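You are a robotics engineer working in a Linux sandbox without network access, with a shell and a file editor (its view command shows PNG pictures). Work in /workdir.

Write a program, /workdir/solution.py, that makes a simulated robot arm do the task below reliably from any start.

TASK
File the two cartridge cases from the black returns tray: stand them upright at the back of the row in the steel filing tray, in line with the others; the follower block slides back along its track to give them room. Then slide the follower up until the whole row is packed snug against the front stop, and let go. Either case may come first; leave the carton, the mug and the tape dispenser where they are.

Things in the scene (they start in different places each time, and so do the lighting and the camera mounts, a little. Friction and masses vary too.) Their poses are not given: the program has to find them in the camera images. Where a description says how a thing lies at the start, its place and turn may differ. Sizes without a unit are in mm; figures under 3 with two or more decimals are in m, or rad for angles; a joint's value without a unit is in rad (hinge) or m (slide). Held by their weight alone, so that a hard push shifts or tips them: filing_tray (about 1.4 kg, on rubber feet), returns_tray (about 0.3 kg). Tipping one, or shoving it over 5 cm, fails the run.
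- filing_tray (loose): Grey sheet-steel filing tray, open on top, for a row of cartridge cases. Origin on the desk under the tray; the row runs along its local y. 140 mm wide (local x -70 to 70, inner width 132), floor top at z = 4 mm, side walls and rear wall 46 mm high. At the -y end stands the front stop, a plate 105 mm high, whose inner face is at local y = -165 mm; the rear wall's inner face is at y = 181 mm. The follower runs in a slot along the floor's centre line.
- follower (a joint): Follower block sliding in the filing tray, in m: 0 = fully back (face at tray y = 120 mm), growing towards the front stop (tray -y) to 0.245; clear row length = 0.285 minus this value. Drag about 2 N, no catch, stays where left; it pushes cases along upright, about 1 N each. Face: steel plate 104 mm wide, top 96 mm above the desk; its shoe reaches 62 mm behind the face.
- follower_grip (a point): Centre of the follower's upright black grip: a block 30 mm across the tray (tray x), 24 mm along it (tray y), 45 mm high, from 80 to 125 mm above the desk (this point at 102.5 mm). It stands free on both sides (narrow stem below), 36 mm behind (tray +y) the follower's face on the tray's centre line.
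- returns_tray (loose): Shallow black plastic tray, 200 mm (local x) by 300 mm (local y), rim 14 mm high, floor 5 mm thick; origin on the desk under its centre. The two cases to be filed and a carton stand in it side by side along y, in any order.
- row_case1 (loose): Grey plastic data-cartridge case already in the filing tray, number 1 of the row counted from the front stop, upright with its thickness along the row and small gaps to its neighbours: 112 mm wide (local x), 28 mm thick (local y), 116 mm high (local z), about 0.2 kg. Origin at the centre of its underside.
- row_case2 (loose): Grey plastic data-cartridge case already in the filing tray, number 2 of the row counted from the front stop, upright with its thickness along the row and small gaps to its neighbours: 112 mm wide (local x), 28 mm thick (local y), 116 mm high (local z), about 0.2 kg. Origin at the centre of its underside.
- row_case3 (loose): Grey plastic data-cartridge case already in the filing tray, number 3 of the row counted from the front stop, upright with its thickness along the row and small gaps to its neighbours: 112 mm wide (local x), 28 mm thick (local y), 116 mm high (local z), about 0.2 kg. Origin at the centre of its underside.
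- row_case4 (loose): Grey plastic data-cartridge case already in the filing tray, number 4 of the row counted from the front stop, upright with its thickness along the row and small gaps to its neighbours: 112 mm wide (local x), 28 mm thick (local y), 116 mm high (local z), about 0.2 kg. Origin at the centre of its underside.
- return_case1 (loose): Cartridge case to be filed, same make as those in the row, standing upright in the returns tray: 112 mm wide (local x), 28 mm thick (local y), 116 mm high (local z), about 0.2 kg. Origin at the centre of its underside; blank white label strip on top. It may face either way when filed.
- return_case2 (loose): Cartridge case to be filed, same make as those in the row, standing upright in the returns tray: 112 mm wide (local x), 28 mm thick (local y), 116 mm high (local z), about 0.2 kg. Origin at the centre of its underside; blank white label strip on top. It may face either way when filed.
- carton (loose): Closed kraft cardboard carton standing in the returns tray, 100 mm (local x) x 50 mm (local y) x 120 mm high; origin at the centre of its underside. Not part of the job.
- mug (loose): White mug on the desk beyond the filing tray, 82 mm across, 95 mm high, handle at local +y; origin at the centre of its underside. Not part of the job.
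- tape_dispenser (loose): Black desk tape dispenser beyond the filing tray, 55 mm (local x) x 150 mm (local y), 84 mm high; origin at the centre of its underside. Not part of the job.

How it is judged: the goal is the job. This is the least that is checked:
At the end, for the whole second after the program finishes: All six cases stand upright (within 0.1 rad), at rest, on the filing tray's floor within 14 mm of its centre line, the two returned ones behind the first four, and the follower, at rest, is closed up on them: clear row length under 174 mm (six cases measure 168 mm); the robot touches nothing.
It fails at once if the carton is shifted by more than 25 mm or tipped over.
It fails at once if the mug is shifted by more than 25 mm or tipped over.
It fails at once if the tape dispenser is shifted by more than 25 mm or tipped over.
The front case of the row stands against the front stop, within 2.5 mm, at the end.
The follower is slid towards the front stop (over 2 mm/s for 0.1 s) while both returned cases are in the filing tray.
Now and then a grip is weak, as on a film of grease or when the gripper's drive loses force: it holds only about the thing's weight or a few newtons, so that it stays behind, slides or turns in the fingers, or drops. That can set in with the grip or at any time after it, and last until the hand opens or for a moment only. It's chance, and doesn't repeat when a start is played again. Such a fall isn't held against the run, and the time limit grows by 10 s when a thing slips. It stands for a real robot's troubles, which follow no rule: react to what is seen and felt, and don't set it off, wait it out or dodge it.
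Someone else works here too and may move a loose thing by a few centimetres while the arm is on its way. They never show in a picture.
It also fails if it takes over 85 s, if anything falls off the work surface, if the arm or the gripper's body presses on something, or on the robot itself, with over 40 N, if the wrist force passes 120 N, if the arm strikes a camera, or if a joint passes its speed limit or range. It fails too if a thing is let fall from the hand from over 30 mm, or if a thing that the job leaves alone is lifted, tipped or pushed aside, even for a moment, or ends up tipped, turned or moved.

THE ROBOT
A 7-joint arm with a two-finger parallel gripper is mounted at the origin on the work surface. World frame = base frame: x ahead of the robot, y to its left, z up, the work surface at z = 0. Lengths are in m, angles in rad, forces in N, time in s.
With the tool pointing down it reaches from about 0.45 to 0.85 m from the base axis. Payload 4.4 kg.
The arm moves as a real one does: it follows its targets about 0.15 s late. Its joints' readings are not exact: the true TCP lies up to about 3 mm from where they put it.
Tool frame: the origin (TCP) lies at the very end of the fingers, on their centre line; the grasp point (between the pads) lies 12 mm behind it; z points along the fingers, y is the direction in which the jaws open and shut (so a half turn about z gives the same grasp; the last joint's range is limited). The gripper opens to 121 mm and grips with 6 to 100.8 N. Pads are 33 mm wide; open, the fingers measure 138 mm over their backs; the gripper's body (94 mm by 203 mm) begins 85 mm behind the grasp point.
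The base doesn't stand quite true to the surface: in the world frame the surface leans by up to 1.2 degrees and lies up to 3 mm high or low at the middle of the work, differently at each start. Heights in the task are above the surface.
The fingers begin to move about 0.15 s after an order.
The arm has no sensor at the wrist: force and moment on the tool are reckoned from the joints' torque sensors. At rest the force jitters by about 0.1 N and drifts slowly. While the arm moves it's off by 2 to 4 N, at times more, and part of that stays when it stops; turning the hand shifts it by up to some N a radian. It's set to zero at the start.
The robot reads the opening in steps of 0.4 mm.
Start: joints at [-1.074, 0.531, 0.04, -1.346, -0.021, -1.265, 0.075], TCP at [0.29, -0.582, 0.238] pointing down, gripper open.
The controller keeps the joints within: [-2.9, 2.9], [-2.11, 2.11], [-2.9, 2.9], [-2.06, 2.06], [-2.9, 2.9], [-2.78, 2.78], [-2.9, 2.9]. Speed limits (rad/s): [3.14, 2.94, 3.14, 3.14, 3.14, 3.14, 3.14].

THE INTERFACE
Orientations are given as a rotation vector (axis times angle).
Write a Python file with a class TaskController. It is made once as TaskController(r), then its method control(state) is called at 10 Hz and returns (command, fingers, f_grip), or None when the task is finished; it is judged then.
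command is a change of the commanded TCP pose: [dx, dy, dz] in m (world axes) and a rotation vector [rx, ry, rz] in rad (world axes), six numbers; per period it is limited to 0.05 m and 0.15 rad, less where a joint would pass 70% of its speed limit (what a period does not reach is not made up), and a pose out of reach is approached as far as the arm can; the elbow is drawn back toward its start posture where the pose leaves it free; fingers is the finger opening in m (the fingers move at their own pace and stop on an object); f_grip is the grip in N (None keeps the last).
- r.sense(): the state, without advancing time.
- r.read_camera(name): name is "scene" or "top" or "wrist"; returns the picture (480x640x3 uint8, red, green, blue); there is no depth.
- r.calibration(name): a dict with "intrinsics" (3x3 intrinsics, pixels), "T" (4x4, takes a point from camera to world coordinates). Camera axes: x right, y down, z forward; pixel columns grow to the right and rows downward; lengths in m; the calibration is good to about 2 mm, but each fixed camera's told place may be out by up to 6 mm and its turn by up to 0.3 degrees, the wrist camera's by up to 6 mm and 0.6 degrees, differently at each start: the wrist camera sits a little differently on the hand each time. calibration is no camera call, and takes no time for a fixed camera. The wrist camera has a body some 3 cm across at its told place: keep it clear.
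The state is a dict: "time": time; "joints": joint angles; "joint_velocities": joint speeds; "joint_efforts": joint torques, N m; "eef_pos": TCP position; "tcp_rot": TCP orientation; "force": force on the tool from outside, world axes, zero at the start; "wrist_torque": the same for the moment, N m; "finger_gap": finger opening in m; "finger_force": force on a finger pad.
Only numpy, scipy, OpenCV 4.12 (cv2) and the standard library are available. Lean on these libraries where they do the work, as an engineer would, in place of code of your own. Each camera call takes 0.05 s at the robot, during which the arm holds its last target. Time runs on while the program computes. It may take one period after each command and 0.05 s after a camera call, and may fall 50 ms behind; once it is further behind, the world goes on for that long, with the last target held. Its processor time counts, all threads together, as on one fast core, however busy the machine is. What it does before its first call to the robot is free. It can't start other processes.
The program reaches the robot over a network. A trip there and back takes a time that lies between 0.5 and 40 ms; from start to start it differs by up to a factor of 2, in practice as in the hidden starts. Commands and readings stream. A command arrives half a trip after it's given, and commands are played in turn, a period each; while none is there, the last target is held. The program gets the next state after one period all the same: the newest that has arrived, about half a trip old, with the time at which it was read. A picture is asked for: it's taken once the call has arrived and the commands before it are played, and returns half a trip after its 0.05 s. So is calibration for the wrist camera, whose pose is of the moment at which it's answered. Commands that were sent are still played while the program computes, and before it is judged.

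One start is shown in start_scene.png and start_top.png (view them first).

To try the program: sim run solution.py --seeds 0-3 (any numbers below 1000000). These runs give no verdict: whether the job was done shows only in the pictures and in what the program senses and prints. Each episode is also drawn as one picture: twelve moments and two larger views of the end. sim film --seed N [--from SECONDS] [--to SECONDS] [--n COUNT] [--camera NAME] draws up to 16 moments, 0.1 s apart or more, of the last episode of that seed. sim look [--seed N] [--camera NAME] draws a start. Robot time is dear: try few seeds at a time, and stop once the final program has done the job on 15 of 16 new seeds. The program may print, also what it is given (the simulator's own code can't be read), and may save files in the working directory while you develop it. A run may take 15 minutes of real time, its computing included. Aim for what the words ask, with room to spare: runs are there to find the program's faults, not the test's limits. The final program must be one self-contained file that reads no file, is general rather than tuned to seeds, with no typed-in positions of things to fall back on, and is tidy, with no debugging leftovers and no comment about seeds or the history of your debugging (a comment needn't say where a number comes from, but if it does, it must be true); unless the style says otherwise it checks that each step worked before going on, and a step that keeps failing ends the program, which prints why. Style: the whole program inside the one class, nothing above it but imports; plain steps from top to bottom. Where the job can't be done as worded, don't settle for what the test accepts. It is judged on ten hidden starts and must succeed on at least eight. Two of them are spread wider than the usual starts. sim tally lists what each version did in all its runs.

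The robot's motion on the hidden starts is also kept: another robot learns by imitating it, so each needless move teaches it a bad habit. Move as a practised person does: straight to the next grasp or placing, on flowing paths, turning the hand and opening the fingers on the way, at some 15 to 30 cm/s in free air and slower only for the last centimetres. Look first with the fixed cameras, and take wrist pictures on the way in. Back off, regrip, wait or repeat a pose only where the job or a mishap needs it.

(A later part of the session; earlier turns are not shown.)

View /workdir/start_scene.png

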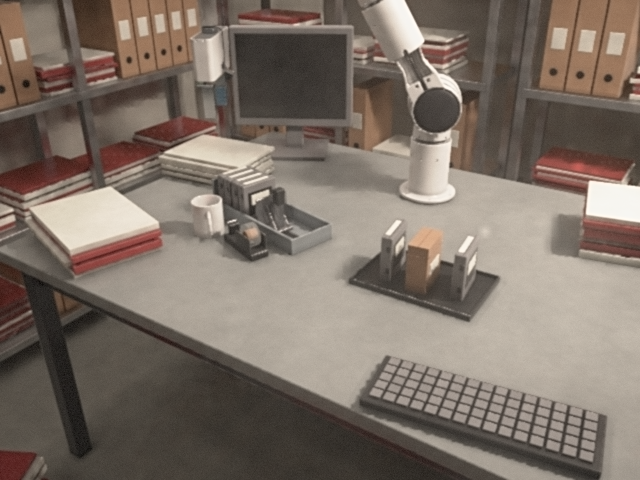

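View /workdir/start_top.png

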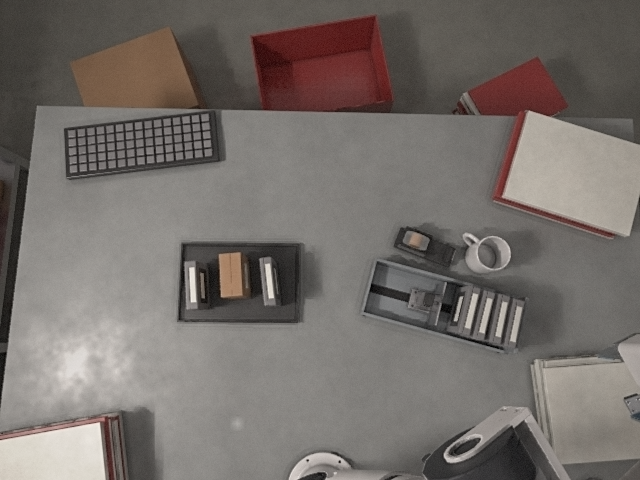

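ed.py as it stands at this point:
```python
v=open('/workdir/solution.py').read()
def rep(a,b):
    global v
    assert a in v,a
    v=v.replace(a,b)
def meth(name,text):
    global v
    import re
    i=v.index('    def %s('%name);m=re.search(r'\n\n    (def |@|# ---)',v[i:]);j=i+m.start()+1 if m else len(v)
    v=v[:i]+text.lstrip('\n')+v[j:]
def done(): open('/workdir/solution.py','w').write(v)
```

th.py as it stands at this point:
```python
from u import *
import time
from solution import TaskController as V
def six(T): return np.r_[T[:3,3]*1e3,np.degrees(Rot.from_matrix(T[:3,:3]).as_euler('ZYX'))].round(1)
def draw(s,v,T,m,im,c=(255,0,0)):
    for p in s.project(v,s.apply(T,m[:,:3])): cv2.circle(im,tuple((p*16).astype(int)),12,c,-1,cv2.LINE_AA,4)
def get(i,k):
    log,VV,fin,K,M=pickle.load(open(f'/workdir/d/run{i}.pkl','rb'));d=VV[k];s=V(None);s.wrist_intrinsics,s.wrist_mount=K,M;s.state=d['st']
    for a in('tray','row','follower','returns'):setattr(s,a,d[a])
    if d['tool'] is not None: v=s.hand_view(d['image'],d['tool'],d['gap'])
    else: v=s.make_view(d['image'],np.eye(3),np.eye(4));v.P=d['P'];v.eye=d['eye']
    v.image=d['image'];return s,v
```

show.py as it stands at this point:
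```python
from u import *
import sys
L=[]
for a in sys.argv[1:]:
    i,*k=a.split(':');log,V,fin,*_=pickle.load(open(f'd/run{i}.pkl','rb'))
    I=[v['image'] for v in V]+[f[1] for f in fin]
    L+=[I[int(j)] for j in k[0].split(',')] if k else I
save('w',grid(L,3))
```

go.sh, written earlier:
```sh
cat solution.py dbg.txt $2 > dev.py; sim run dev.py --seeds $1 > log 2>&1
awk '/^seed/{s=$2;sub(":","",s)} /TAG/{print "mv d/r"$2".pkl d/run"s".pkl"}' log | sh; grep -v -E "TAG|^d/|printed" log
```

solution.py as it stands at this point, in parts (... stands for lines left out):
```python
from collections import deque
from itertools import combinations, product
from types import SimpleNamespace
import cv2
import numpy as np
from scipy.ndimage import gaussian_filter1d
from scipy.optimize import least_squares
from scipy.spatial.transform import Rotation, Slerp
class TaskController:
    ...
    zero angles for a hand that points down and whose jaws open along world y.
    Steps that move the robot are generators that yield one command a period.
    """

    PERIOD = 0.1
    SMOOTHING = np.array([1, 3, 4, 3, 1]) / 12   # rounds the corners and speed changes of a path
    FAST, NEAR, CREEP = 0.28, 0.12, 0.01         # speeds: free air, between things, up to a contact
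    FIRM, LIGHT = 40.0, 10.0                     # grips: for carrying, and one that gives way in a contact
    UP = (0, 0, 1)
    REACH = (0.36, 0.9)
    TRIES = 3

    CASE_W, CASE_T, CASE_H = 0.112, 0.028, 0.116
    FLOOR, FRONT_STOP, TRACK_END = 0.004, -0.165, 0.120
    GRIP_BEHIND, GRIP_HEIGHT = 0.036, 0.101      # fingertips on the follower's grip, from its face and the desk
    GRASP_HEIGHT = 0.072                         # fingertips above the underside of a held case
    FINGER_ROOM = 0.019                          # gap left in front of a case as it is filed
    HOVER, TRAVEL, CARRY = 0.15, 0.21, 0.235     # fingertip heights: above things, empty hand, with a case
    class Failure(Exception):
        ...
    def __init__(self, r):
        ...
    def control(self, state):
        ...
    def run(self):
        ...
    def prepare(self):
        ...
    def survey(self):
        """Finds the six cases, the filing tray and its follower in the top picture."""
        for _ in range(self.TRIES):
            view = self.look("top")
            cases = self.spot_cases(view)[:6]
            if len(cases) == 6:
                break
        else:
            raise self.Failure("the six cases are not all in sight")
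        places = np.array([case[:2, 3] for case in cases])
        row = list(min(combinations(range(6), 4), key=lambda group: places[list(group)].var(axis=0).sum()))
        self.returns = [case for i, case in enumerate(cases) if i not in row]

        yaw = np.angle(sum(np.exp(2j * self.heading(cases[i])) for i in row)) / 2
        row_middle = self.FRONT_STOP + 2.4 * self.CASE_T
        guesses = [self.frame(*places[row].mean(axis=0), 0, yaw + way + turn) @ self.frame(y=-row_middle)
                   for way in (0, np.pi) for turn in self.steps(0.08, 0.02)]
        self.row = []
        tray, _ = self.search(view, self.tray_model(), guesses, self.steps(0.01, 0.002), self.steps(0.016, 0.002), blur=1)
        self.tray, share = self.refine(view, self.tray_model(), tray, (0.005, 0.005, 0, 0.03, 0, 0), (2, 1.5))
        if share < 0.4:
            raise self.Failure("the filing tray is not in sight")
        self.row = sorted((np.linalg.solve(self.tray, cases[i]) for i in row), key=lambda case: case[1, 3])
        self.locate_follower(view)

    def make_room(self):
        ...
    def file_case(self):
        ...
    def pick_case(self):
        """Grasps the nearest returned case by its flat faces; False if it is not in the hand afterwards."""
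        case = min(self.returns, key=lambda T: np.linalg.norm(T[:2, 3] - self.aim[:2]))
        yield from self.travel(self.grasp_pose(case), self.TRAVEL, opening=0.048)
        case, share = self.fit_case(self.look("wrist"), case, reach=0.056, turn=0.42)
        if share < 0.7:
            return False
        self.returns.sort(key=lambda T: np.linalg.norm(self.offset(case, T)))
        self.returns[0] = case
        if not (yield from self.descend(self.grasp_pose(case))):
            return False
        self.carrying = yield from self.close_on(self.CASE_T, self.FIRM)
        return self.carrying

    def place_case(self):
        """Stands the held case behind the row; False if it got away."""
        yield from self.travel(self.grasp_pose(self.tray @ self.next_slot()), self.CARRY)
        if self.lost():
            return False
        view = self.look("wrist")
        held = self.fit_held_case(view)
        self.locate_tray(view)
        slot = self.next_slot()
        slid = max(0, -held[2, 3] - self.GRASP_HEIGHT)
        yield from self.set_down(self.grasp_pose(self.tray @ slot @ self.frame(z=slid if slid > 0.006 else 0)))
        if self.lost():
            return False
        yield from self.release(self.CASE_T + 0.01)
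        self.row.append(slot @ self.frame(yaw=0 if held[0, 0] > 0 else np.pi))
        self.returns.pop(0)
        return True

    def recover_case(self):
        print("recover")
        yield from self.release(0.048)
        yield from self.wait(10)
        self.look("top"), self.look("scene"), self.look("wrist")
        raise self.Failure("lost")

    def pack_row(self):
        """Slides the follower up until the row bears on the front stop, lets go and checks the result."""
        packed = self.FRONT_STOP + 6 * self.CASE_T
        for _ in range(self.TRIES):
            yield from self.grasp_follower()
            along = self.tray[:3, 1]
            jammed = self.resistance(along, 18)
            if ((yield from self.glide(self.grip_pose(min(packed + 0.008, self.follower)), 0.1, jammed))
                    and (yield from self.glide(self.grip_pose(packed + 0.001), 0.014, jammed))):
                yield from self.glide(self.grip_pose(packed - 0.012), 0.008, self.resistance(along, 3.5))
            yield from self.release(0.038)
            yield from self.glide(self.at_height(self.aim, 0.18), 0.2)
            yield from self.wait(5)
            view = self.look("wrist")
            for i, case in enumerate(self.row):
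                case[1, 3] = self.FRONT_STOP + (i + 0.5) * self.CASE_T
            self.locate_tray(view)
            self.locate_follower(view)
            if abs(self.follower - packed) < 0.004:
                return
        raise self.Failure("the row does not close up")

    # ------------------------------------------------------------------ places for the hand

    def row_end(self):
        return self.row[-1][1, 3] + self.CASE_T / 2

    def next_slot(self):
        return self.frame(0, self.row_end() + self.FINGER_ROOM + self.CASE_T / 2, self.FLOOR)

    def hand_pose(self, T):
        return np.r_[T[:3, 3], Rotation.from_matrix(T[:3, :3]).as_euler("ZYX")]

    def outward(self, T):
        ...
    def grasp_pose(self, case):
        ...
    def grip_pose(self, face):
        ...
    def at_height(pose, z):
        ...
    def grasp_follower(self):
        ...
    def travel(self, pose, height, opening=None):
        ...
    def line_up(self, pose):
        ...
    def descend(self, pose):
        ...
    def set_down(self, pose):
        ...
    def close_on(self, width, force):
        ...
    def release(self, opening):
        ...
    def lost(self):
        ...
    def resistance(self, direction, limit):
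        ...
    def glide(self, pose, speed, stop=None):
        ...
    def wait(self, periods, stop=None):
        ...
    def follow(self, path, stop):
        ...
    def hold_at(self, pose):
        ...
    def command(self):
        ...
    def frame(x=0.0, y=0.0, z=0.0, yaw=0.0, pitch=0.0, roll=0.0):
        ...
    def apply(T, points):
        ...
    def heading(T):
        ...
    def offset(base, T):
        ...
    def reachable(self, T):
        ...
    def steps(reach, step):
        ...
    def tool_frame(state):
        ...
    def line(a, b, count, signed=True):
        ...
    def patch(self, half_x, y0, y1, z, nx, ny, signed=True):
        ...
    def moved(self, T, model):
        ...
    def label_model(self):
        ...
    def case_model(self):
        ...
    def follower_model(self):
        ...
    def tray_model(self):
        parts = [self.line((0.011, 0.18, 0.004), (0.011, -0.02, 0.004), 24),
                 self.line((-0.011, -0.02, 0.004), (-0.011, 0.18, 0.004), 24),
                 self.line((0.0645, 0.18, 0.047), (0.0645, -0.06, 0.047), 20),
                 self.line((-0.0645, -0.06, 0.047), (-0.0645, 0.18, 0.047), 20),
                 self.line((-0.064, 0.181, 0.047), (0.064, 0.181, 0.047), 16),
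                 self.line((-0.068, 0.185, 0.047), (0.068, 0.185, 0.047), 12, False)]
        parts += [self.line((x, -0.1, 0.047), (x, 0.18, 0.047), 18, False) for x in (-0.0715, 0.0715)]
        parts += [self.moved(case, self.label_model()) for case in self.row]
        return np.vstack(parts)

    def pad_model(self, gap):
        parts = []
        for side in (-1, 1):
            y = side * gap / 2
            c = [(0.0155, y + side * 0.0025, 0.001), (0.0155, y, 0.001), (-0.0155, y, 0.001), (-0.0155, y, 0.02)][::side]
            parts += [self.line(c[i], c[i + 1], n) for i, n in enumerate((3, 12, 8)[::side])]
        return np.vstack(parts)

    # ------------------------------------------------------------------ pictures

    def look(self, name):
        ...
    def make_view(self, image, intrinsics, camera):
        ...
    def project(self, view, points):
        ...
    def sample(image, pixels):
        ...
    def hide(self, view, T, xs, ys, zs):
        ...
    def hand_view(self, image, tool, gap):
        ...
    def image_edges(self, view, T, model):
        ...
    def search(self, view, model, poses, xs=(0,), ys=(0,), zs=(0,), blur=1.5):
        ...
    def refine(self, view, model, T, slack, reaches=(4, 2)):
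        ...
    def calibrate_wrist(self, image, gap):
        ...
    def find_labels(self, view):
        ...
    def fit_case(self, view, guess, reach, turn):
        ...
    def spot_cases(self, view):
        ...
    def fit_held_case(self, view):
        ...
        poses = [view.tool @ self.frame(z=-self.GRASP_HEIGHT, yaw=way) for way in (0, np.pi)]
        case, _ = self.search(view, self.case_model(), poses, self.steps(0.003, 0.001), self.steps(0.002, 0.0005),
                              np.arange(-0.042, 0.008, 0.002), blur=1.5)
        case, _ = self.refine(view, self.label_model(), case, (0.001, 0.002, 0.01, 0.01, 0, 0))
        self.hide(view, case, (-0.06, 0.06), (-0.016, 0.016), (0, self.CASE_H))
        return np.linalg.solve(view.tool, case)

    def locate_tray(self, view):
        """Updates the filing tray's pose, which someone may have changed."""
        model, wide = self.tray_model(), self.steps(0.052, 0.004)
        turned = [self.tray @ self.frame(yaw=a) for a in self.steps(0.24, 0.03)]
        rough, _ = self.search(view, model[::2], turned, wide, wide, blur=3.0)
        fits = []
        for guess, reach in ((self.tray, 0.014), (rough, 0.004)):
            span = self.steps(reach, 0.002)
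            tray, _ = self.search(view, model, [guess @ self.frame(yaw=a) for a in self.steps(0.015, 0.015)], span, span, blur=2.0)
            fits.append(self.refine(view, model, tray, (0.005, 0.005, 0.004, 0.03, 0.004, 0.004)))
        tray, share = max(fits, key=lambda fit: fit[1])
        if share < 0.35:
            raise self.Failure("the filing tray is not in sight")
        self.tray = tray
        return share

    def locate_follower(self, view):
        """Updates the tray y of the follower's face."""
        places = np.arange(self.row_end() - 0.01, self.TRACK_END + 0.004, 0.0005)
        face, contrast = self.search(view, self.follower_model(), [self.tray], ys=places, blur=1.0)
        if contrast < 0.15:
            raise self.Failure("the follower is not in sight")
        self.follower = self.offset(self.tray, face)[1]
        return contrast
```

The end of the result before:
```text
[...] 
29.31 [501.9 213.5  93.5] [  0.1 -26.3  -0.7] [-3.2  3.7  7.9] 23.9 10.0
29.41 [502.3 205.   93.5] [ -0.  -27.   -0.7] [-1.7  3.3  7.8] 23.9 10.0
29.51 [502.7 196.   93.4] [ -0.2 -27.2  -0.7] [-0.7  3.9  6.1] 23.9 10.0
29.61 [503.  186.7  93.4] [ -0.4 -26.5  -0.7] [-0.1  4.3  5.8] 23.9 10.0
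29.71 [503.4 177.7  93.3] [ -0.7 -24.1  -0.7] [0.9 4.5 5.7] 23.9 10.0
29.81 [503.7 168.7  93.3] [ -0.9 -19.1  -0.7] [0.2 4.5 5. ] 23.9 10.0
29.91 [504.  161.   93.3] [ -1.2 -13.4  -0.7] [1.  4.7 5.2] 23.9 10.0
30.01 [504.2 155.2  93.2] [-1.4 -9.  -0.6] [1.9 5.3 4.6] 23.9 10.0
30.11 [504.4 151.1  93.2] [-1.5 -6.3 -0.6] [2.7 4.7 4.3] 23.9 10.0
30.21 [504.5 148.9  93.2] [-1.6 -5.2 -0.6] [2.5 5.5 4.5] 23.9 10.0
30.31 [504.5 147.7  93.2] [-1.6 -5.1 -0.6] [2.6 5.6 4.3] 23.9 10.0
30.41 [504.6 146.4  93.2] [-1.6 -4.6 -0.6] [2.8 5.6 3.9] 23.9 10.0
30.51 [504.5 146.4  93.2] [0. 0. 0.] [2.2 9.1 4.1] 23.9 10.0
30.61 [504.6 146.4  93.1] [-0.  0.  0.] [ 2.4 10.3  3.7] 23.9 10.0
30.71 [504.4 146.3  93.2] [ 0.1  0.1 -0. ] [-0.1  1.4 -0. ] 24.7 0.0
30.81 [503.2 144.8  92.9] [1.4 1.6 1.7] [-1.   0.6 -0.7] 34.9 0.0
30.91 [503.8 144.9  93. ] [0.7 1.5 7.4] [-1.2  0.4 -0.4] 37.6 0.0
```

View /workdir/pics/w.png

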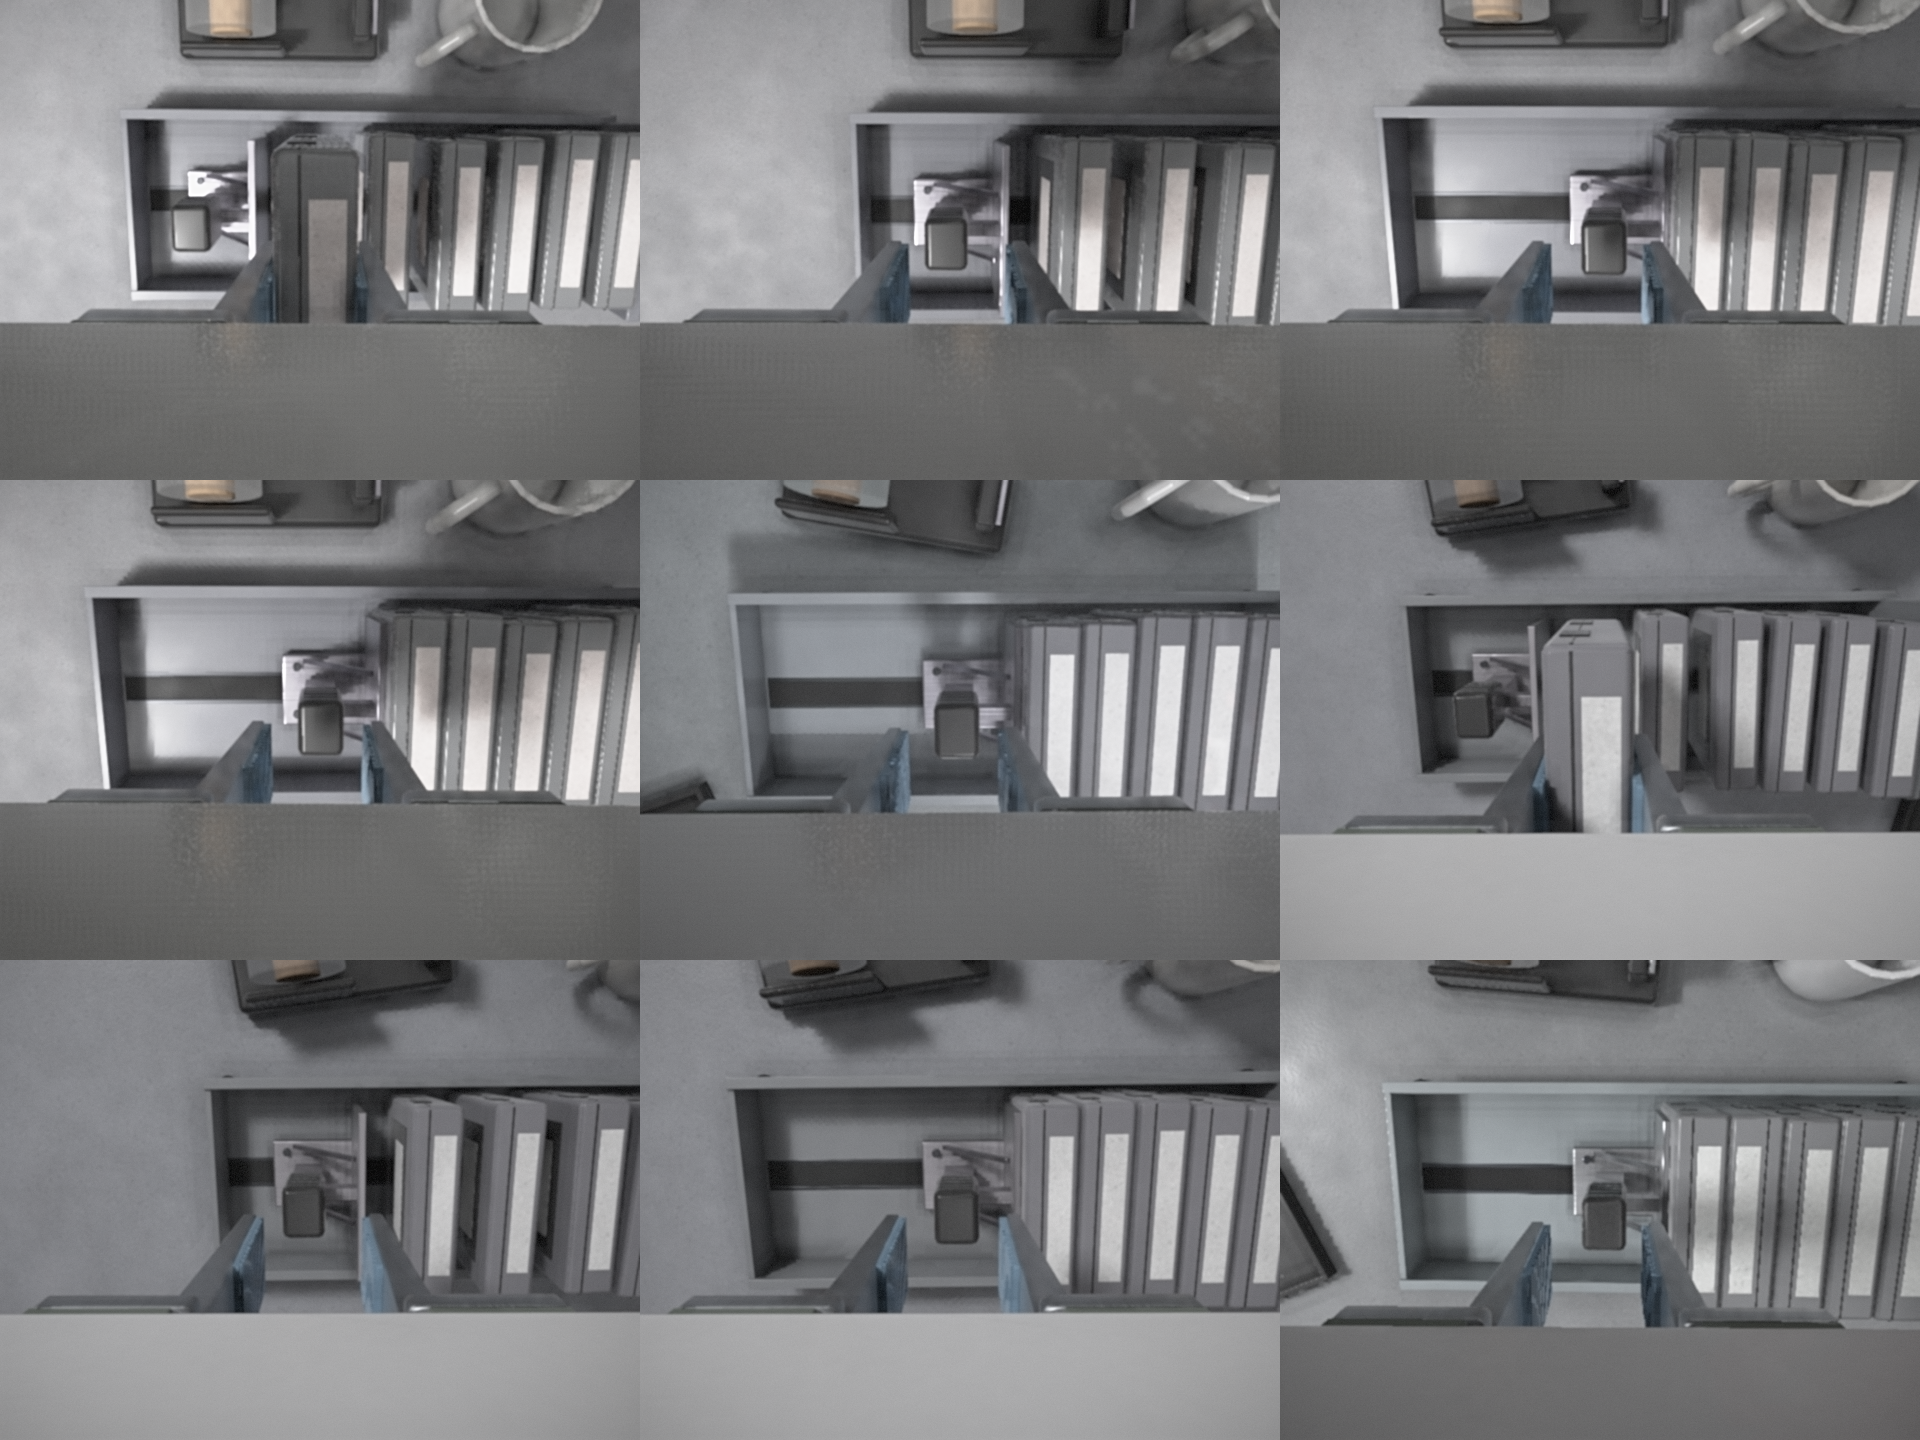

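```bash
cd /workdir; python3 - <<'E'
from ed import *
meth('pack_row','''
    def pack_row(self):
        """Slides the follower up until the row bears on the front stop, lets go and checks the result."""
        packed = self.FRONT_STOP + 6 * self.CASE_T
        for _ in range(self.TRIES):
            yield from self.grasp_follower()
            along = self.tray[:3, 1]
            jammed = self.resistance(along, 15)
            if ((yield from self.glide(self.grip_pose(min(packed + 0.009, self.follower)), 0.1, jammed))
                    and (yield from self.glide(self.grip_pose(packed + 0.002), 0.014, jammed))):
                yield from self.glide(self.grip_pose(packed - 0.01), 0.008, self.resistance(along, 4.5))
            yield from self.release(0.038)
            let_go = self.tool_frame(self.state)
            yield from self.glide(self.at_height(self.aim, self.TRAVEL), 0.22)
            yield from self.wait(6)

            self.follower = packed
            for i, case in enumerate(self.row):
                case[1, 3] = self.FRONT_STOP + (i + 0.5) * self.CASE_T
            view = self.look("wrist")
            self.locate_tray(view)
            row, contrast = self.search(view, self.row_model(), [self.tray], ys=self.steps(0.012, 0.0005), blur=2.0)
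            slack = max(self.offset(self.tray, row)[1], self.offset(self.tray, let_go)[1] - self.GRIP_BEHIND - packed)
            print("final", self.offset(self.tray, row)[1], slack, contrast)
            if slack < 0.005 and contrast > 0.2:
                return
        raise self.Failure("the row does not close up")
''')
rep("""        parts += [self.moved(case, self.label_model()) for case in self.row]
        return np.vstack(parts)
""","""        return np.vstack(parts)

    def row_model(self):
        return np.vstack([self.moved(case, self.label_model()) for case in self.row])
""")
rep("        self.row = []\n","")
rep("        self.locate_follower(view)\n\n    def make_room","        self.levelled = False\n        self.locate_follower(view)\n\n    def make_room")
meth('locate_tray','''
    def locate_tray(self, view):
        """Updates the filing tray's pose, which someone may have changed. The first view also gives its height and lean."""
        model, wide = np.vstack([self.tray_model(), self.row_model()]), self.steps(0.056, 0.004)
        turned = [self.tray @ self.frame(yaw=a) for a in self.steps(0.24, 0.03)]
        rough, _ = self.search(view, model[::3], turned, wide, wide, blur=3.0)
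        slack = (0.005, 0.005, 0, 0.03, 0, 0) if self.levelled else (0.005, 0.005, 0.004, 0.03, 0.002, 0.002)
        fits = []
        for guess, reach in ((self.tray, 0.014), (rough, 0.004)):
            span = self.steps(reach, 0.002)
            tray, contrast = self.search(view, model, [guess @ self.frame(yaw=a) for a in self.steps(0.015, 0.015)],
                                         span, span, blur=2.0)
            tray, share = self.refine(view, self.tray_model(), tray, slack, (5, 3, 2))
            fits.append((share + contrast, share, tray))
        _, share, tray = max(fits, key=lambda fit: fit[0])
        if share < 0.35:
            raise self.Failure("the filing tray is not in sight")
        self.tray, self.levelled = tray, True
''')
rep("        return contrast\n","")
rep("""        case, share = self.fit_case(self.look("wrist"), case, reach=0.056, turn=0.42)
        if share < 0.7:
            return False
""","""        view = self.look("wrist")
        case, share = self.fit_case(view, expected, 0.016, 0.07)
        if share < 0.9:
            case, share = self.fit_case(view, expected, 0.06, 0.49)
        if share < 0.6:
            return False
""")
rep("""        case = min(self.returns, key=lambda T: np.linalg.norm(T[:2, 3] - self.aim[:2]))
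        yield from self.travel(self.grasp_pose(case),""","""        expected = min(self.returns, key=lambda T: np.linalg.norm(T[:2, 3] - self.aim[:2]))
        yield from self.travel(self.grasp_pose(expected),""")
rep("40.0, 10.0 ","40.0, 9.0  ")
rep("""        yield from self.wait(10)
""","""        yield from self.glide(np.r_[self.state["eef_pos"][:2], 0.3, self.aim[3:]], 0.2)
        yield from self.wait(8)
""")
done()
E
cat > t5.py <<'E'
from th import *
rng=np.random.default_rng(0)
for i in range(6):
  T=None
  for k in (1,3,5,6,7):
    s,v=get(i,k);s.levelled=k>1
    if T is not None:s.tray=T
    if k in(3,5):s.fit_held_case(v)
    if k==7:
        for j,c in enumerate(s.row):c[1,3]=-.165+(j+.5)*.028
    G=s.tray;t=time.time();s.locate_tray(v);t=time.time()-t;T=s.tray
    r,c=s.search(v, s.row_model(), [s.tray], ys=s.steps(0.012, 0.0005), blur=2.0)
    print(i,k,six(T),round(s.refine(v,s.tray_model(),T,[0]*6)[1],2),'row',s.offset(T,r)[1].round(4),round(c,2),round(t,3))
    for n in range(8):
        s.levelled=k>1;s.tray=G@s.frame(*rng.uniform(-.04,.04,2),0,rng.uniform(-.2,.2))
        try:s.locate_tray(v)
        except Exception as e:print(e)
        if np.abs(s.tray-T)[:3,3].max()>.002:print('      BAD',six(s.tray))
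E
OPENBLAS_NUM_THREADS=1 python3 t5.py
cat > drop.txt <<'E'

def tamper(s,c):
    if s.carrying and not hasattr(s,'t0'): s.t0=s.state['time']
    if hasattr(s,'t0') and DELAY<s.state['time']-s.t0<DELAY+.3: return c[0],.033,c[2]
    return c
TaskController.tamper=tamper
E
dr(){ (cat drop.txt; echo DELAY=$2) > x.txt; sh go.sh $1 x.txt; }; dr 6 0.6; dr 7 1.3; dr 8 1.6; dr 9 2.0; python3 show.py 6:3,4,5 7:3,4,5 8:3,4,5 9:-5,-4,-3
```

View /workdir/pics/w.png

```text
0 1 [ 491.4 -110.8    2.4  -14.8    0.2    0. ] 0.71 row 0.001 0.71 0.06
0 3 [ 492.2 -109.1    2.4  -14.8    0.2    0. ] 0.81 row 0.0005 0.9 0.053
0 5 [ 491.5 -108.6    2.4  -14.6    0.2    0. ] 0.74 row 0.0005 0.68 0.058
0 6 [ 490.8 -110.1    2.4  -14.8    0.2    0. ] 0.61 row 0.0005 0.37 0.06
0 7 [ 490.  -113.5    2.4  -14.9    0.2    0. ] 0.68 row -0.0 0.6 0.06
1 1 [574.1 259.3  -1.4  12.    0.1   0. ] 0.69 row 0.001 0.62 0.052
1 3 [574.2 260.1  -1.4  12.1   0.1   0. ] 0.75 row 0.0005 0.81 0.055
1 5 [573.4 259.6  -1.4  12.1   0.1   0. ] 0.74 row 0.0 0.76 0.058
1 6 [572.5 259.6  -1.4  12.1   0.1   0. ] 0.57 row -0.0005 0.36 0.063
1 7 [573.6 259.9  -1.4  12.1   0.1   0. ] 0.63 row 0.0 0.61 0.061
2 1 [ 546.6 -138.    -3.3  -12.2    0.2    0.1] 0.81 row -0.0015 0.65 0.051
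2 3 [ 546.7 -137.3   -3.3  -12.2    0.2    0.1] 0.87 row -0.001 0.88 0.054
2 5 [ 546.3 -137.3   -3.3  -12.2    0.2    0.1] 0.77 row -0.002 0.71 0.057
2 6 [ 546.3 -136.7   -3.3  -12.2    0.2    0.1] 0.61 row -0.003 0.41 0.06
      BAD [ 545.4 -141.    -3.3  -12.2    0.2    0.1]
      BAD [ 545.4 -140.9   -3.3  -12.2    0.2    0.1]
      BAD [ 545.4 -141.    -3.3  -12.2    0.2    0.1]
      BAD [ 545.4 -141.    -3.3  -12.2    0.2    0.1]
2 7 [ 546.6 -137.2   -3.3  -12.1    0.2    0.1] 0.83 row -0.0005 0.64 0.06
3 1 [506.2 107.1  -5.5   1.1  -0.2   0. ] 0.65 row -0.0015 0.93 0.052
3 3 [506.4 107.7  -5.5   1.2  -0.2   0. ] 0.61 row -0.002 0.9 0.05
3 5 [505.1 107.   -5.5   1.   -0.2   0. ] 0.54 row -0.002 0.85 0.063
3 6 [504.1 102.9  -5.5   1.   -0.2   0. ] 0.41 row 0.001 0.41 0.062
      BAD [504.2 107.1  -5.5   1.1  -0.2   0. ]
      BAD [504.2 107.2  -5.5   1.1  -0.2   0. ]
3 7 [505.8 108.2  -5.5   1.2  -0.2   0. ] 0.61 row -0.0015 0.68 0.062
4 1 [ 587.3 -120.2    2.6  -12.7    0.4   -0. ] 0.81 row -0.0005 0.6 0.052
      BAD [ 586.4 -124.3    3.   -12.7    0.3    0. ]
      BAD [ 586.4 -124.3    3.   -12.7    0.3    0. ]
      BAD [ 586.4 -124.2    2.9  -12.7    0.3    0.1]
      BAD [ 586.4 -124.3    3.   -12.7    0.3    0. ]
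      BAD [ 586.4 -124.3    3.   -12.7    0.3    0. ]
      BAD [ 586.4 -124.3    3.   -12.7    0.3    0. ]
4 3 [ 587.7 -118.5    2.6  -12.6    0.4    0. ] 0.78 row -0.001 0.9 0.052
4 5 [ 587.4 -118.2    2.6  -12.7    0.4    0. ] 0.68 row -0.0015 0.81 0.056
4 6 [ 587.2 -119.2    2.6  -12.7    0.4   -0. ] 0.69 row -0.0025 0.46 0.06
4 7 [ 587.5 -120.     2.6  -12.7    0.4    0. ] 0.73 row 0.0005 0.63 0.059
5 1 [536.3 290.7   4.7  -6.9  -0.    0. ] 0.62 row 0.0015 0.68 0.052
5 3 [536.8 291.6   4.7  -6.8  -0.    0. ] 0.69 row 0.002 0.81 0.051
5 5 [536.2 291.2   4.7  -6.8  -0.    0. ] 0.68 row 0.002 0.65 0.055
5 6 [534.8 291.3   4.7  -6.9  -0.    0. ] 0.63 row -0.0025 0.26 0.064
      BAD [534.3 287.3   4.7  -7.   -0.    0. ]
5 7 [535.9 291.8   4.7  -7.   -0.    0. ] 0.66 row -0.0005 0.49 0.069
seed 6: ran (13.11 s, 0.35 s of it while the program computed)
  peaks (forces smoothed over 0.04 s; joint_speed as a share of its limit): {'wrist_N': 8.16, 'joint_speed': 0.18}
    0.0   fol 36.4 0.63 rowend -33.6
    2.7 tray [ 427.1 -153.9    3.3   -4.4    0.5    0. ] [0.8, 0.8]
    2.7   fol 36.4 0.61 rowend -33.6
    4.9   release at [ -0.86 116.63 101.53] [-11.04  -3.45   5.78]
    6.7 case [509.5 161.5   3.5  15.5   0.    0. ] 1.0 moved [ 0.63  0.29 -0.49]
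    9.4 WEAK 0.0 0.028616 [509.67 162.1  181.47]
    recover
    9.7   release at [ 53.7  305.1  225.49] [-5.48  0.6   0.85]
    Stopped: lost
seed 6 drawn, picture: /workdir/pics/film_27_6.png
1 run
seed 7: ran (16.2 s, 0.4 s of it while the program computed)
  peaks (forces smoothed over 0.04 s; joint_speed as a share of its limit): {'wrist_N': 14.34, 'joint_speed': 0.18}
    0.0   fol 34.1 0.46 rowend -33.4
    4.1 tray [493.5 223.3   3.   -8.5   0.5   0.3] [0.78, 0.78]
    4.1   fol 33.6 0.59 rowend -33.4
    6.3   release at [ -0.71 116.56 102.35] [-9.24 -0.09 13.06]
    9.0 case [ 547.9 -128.1   -2.6   -9.9    0.     0. ] 1.0 moved [-1.56  2.22 -6.6 ]
    12.4 WEAK 0.0 0.028616 [530.64 -13.05 236.63]
    recover
    12.8   release at [  37.41 -122.91  234.91] [-0.97  1.79  1.38]
    Stopped: lost
seed 7 drawn, picture: /workdir/pics/film_28_7.png
1 run
seed 8: ran (14.41 s, 0.35 s of it while the program computed)
  peaks (forces smoothed over 0.04 s; joint_speed as a share of its limit): {'wrist_N': 9.13, 'joint_speed': 0.15}
    0.0   fol 21.5 0.7 rowend -32.5
    2.8 tray [ 544.8 -140.    -1.5    7.6    0.4   -0. ] [0.8, 0.8]
    2.8   fol 21.5 0.52 rowend -32.5
    5.3   release at [ -1.07 116.08 101.59] [ 1.29 -2.45  6.15]
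    7.0 case [553.  170.1  -1.3  16.    0.    0. ] 1.0 moved [-2.54  1.07 -5.31]
    10.6 WEAK 4.960944950580597 0.028224 [547.89 -33.53 236.49]
    recover
    10.9   release at [  2.91  26.39 237.  ] [ 6.93  0.09 -0.07]
    Stopped: lost
seed 8 drawn, picture: /workdir/pics/film_29_8.png
1 run
seed 9: ran (17.22 s, 0.37 s of it while the program computed)
  peaks (forces smoothed over 0.04 s; joint_speed as a share of its limit): {'wrist_N': 10.63, 'joint_speed': 0.17}
    0.0   fol 22.7 0.65 rowend -28.8
    3.7 tray [507.8 120.9  -1.4   7.1   0.1  -0.2] [0.71, 0.71]
    3.7   fol 21.2 0.62 rowend -28.8
    6.3   release at [ -1.39 120.73 100.96] [-7.62 -0.99  5.74]
    9.3 case [ 525.4 -301.     2.3  -16.5    0.     0. ] 1.0 moved [-7.42 -0.9  -1.71]
    13.3 WEAK 7.924668788909912 0.028224 [512.19  -1.86 235.61]
    recover
    13.8   release at [ -3.27 -21.81 236.13] [-1.18  1.06 -2.33]
    Stopped: lost
seed 9 drawn, picture: /workdir/pics/film_30_9.png
1 run
```

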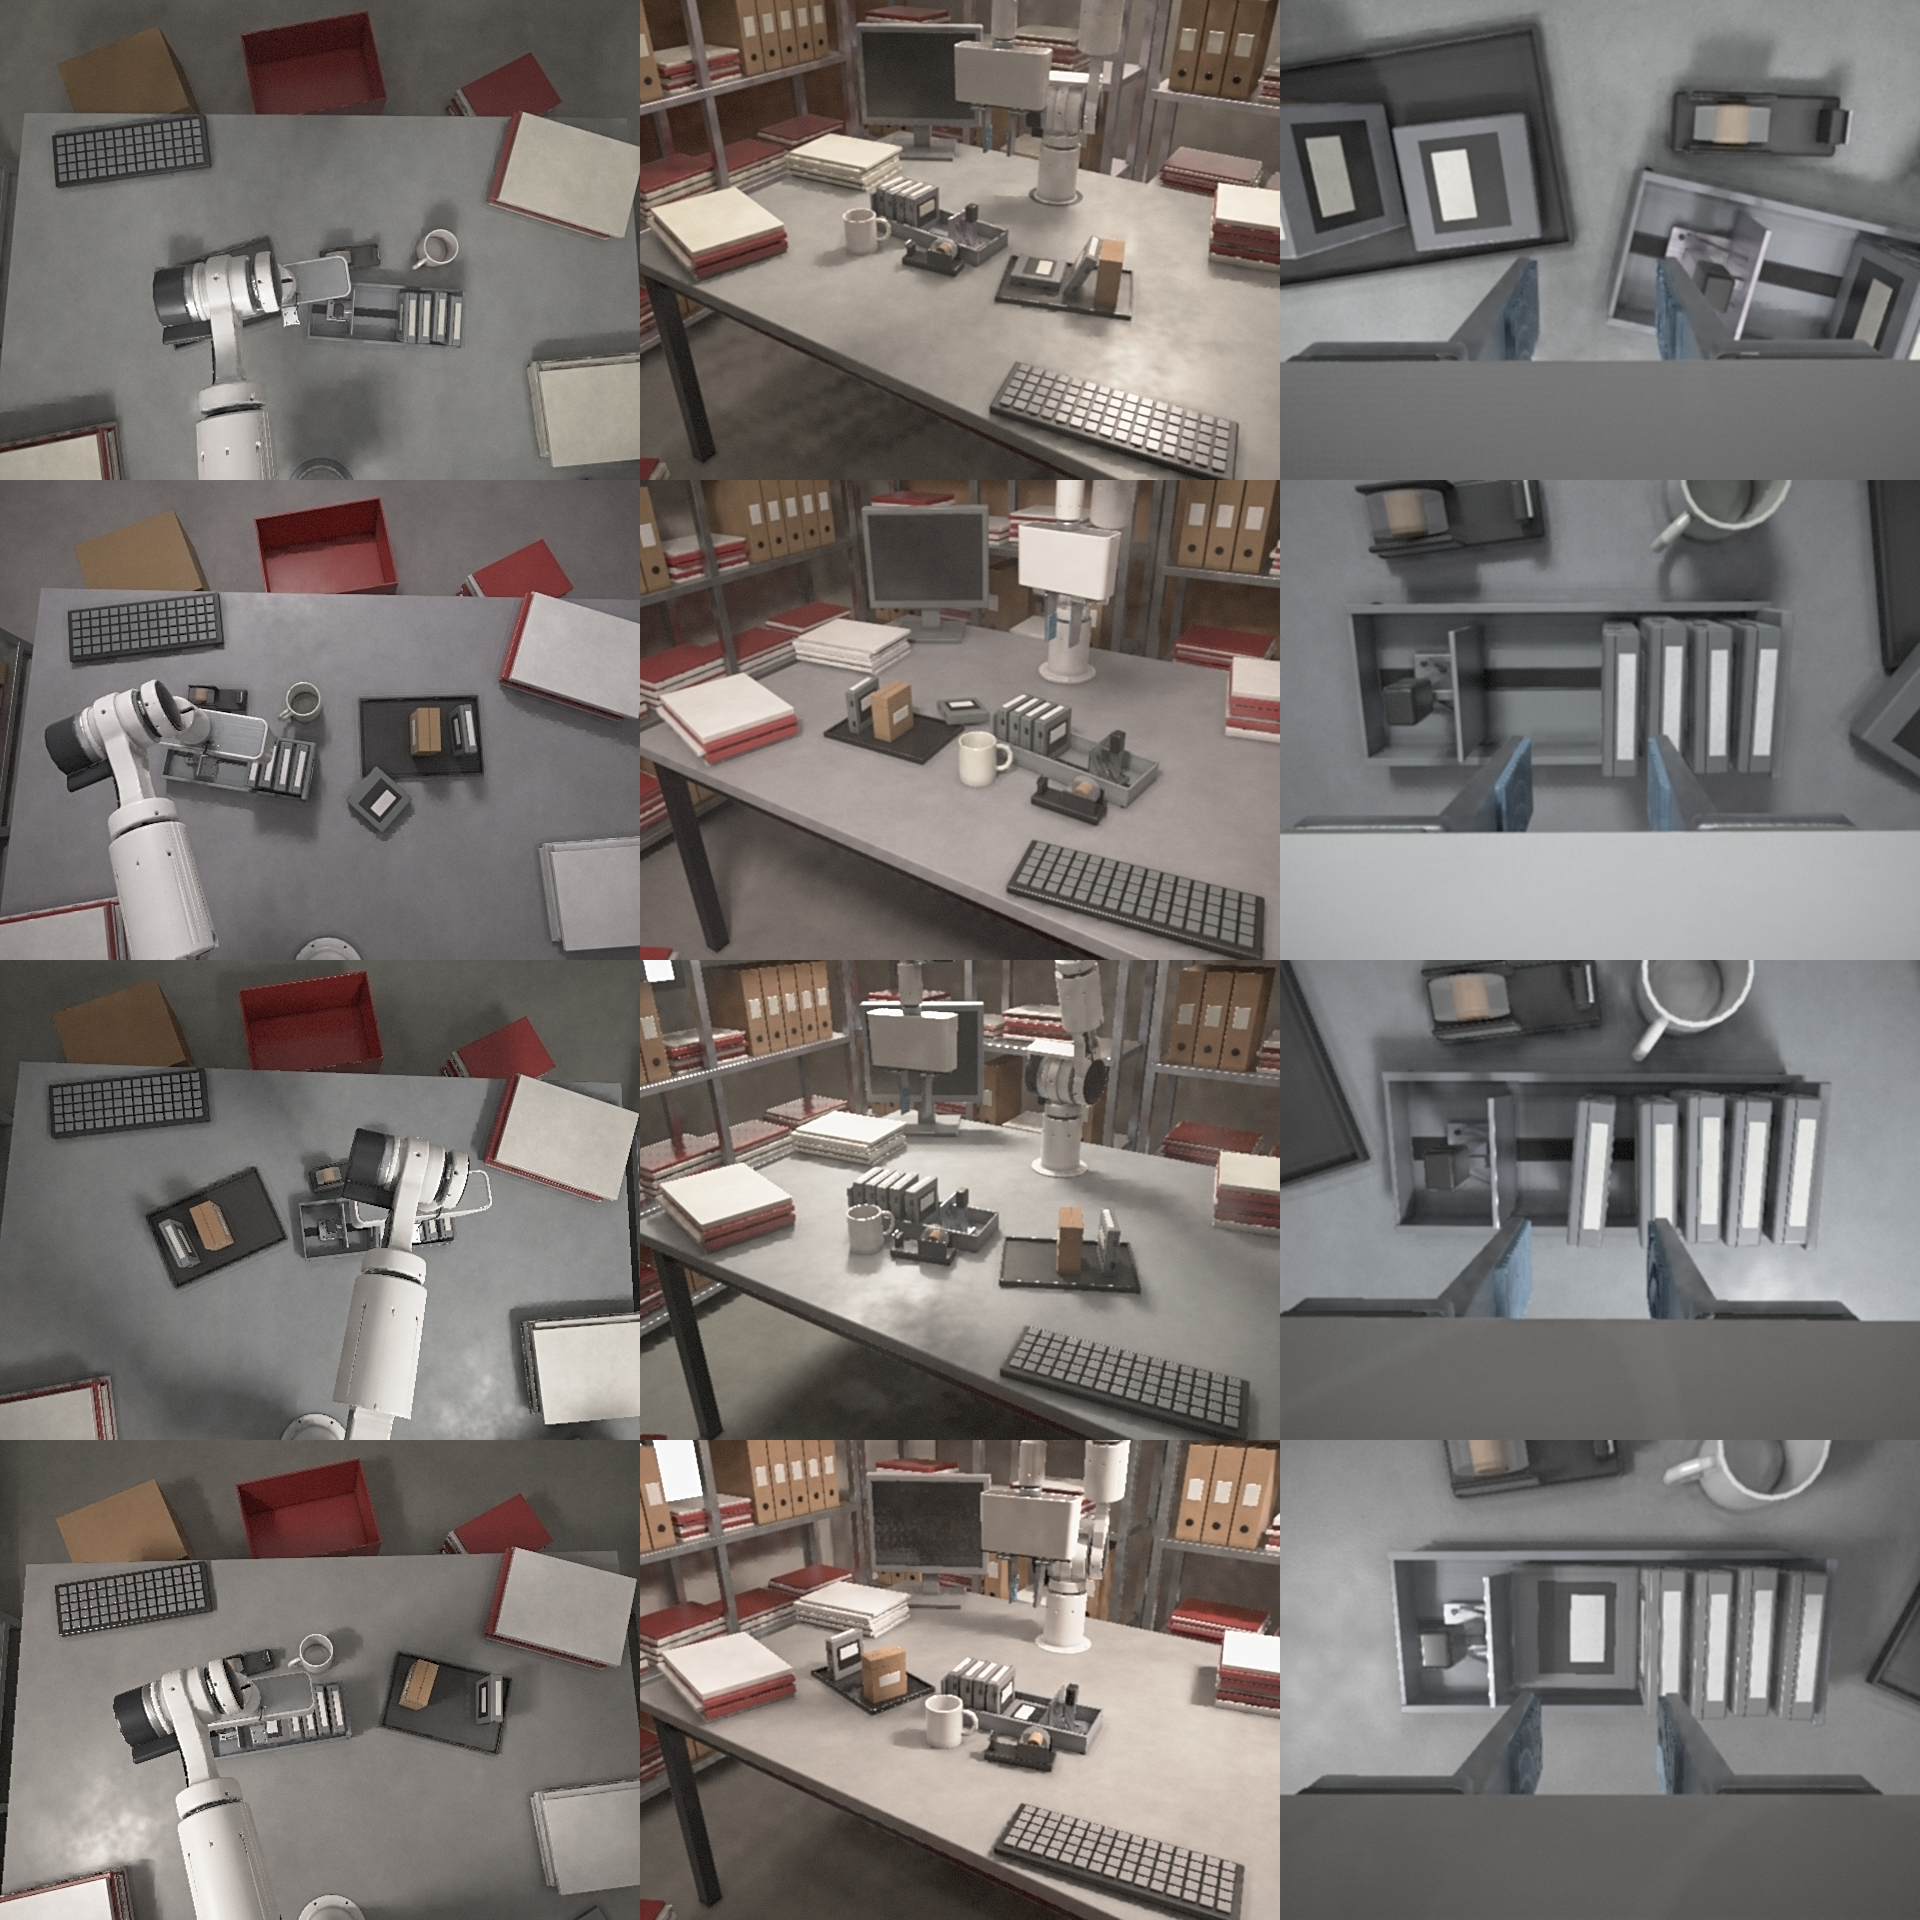

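```bash
cd /workdir; cat > t6.py <<'E'
from th import *
s,v=get(6,5);K=s.wrist_intrinsics;C=v.tool@s.wrist_mount
def bp(u,w,z):
    r=C[:3,:3]@np.linalg.inv(K)@[u,w,1];return C[:3,3]+r*(z-C[2,3])/r[2]
a=rect(v.image,K,C,.033,bp(187,182,.033),s.heading(v.tool)+.1,.16,.16,.00025)
s,v=get(9,-1);C=v.tool@s.wrist_mount
b=rect(v.image,K,C,.032,bp(293,188,.032),s.heading(v.tool),.16,.16,.00025)
save('z',np.hstack([a,b]))
E
python3 t6.py; sed -n 48,135p solution.py
```

View /workdir/pics/z.png

```text
            print("Stopped:", failure)
            return None

    # ------------------------------------------------------------------ the job

    def run(self):
        self.prepare()
        self.survey()
        yield from self.make_room()
        for _ in range(2):
            yield from self.file_case()
        yield from self.pack_row()
        print("Done: six cases are packed against the front stop.")

    def prepare(self):
        tool = self.tool_frame(self.state)
        self.hold_at(self.hand_pose(tool))
        self.commanded = self.aim.copy()
        self.opening, self.squeeze, self.carrying = self.state["finger_gap"], self.FIRM, False
        told = self.robot.calibration("wrist")
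        self.wrist_intrinsics, self.wrist_mount = np.array(told["intrinsics"]), np.linalg.solve(tool, told["T"])
        self.calibrate_wrist(self.robot.read_camera("wrist"), self.opening)

    def survey(self):
        """Finds the six cases, the filing tray and its follower in the top picture."""
        for _ in range(self.TRIES):
            view = self.look("top")
            cases = self.spot_cases(view)[:6]
            if len(cases) == 6:
                break
        else:
            raise self.Failure("the six cases are not all in sight")
        places = np.array([case[:2, 3] for case in cases])
        row = list(min(combinations(range(6), 4), key=lambda group: places[list(group)].var(axis=0).sum()))
        self.returns = [case for i, case in enumerate(cases) if i not in row]

        yaw = np.angle(sum(np.exp(2j * self.heading(cases[i])) for i in row)) / 2
        row_middle = self.FRONT_STOP + 2.4 * self.CASE_T
        guesses = [self.frame(*places[row].mean(axis=0), 0, yaw + way + turn) @ self.frame(y=-row_middle)
                   for way in (0, np.pi) for turn in self.steps(0.08, 0.02)]
        tray, _ = self.search(view, self.tray_model(), guesses, self.steps(0.01, 0.002), self.steps(0.016, 0.002), blur=1)
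        self.tray, share = self.refine(view, self.tray_model(), tray, (0.005, 0.005, 0, 0.03, 0, 0), (2, 1.5))
        if share < 0.4:
            raise self.Failure("the filing tray is not in sight")
        self.row = sorted((np.linalg.solve(self.tray, cases[i]) for i in row), key=lambda case: case[1, 3])
        self.levelled = False
        self.locate_follower(view)

    def make_room(self):
        """Draws the follower back far enough for the missing cases and the fingers beside them."""
        for _ in range(self.TRIES):
            yield from self.grasp_follower()
            wanted = min(self.row_end() + (6 - len(self.row)) * (self.CASE_T + self.FINGER_ROOM) + 0.021,
                         self.TRACK_END - 0.003)
            yield from self.glide(self.grip_pose(wanted), 0.15)
            yield from self.wait(5)
            followed = 0.02 < self.state["finger_gap"] < 0.028
            self.follower = wanted
            yield from self.release(0.04)
            if followed:
                return
        raise self.Failure("the follower does not slide back")

    def file_case(self):
        for _ in range(self.TRIES + 1):
            if (yield from self.pick_case()) and (yield from self.place_case()):
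                return
            yield from self.recover_case()
        raise self.Failure("a case keeps getting away")

    def pick_case(self):
        """Grasps the nearest returned case by its flat faces; False if it is not in the hand afterwards."""
        expected = min(self.returns, key=lambda T: np.linalg.norm(T[:2, 3] - self.aim[:2]))
        yield from self.travel(self.grasp_pose(expected), self.TRAVEL, opening=0.048)
        view = self.look("wrist")
        case, share = self.fit_case(view, expected, 0.016, 0.07)
        if share < 0.9:
            case, share = self.fit_case(view, expected, 0.06, 0.49)
        if share < 0.6:
            return False
        self.returns.sort(key=lambda T: np.linalg.norm(self.offset(case, T)))
        self.returns[0] = case
        if not (yield from self.descend(self.grasp_pose(case))):
            return False
        self.carrying = yield from self.close_on(self.CASE_T, self.FIRM)
        return self.carrying

    def place_case(self):
```

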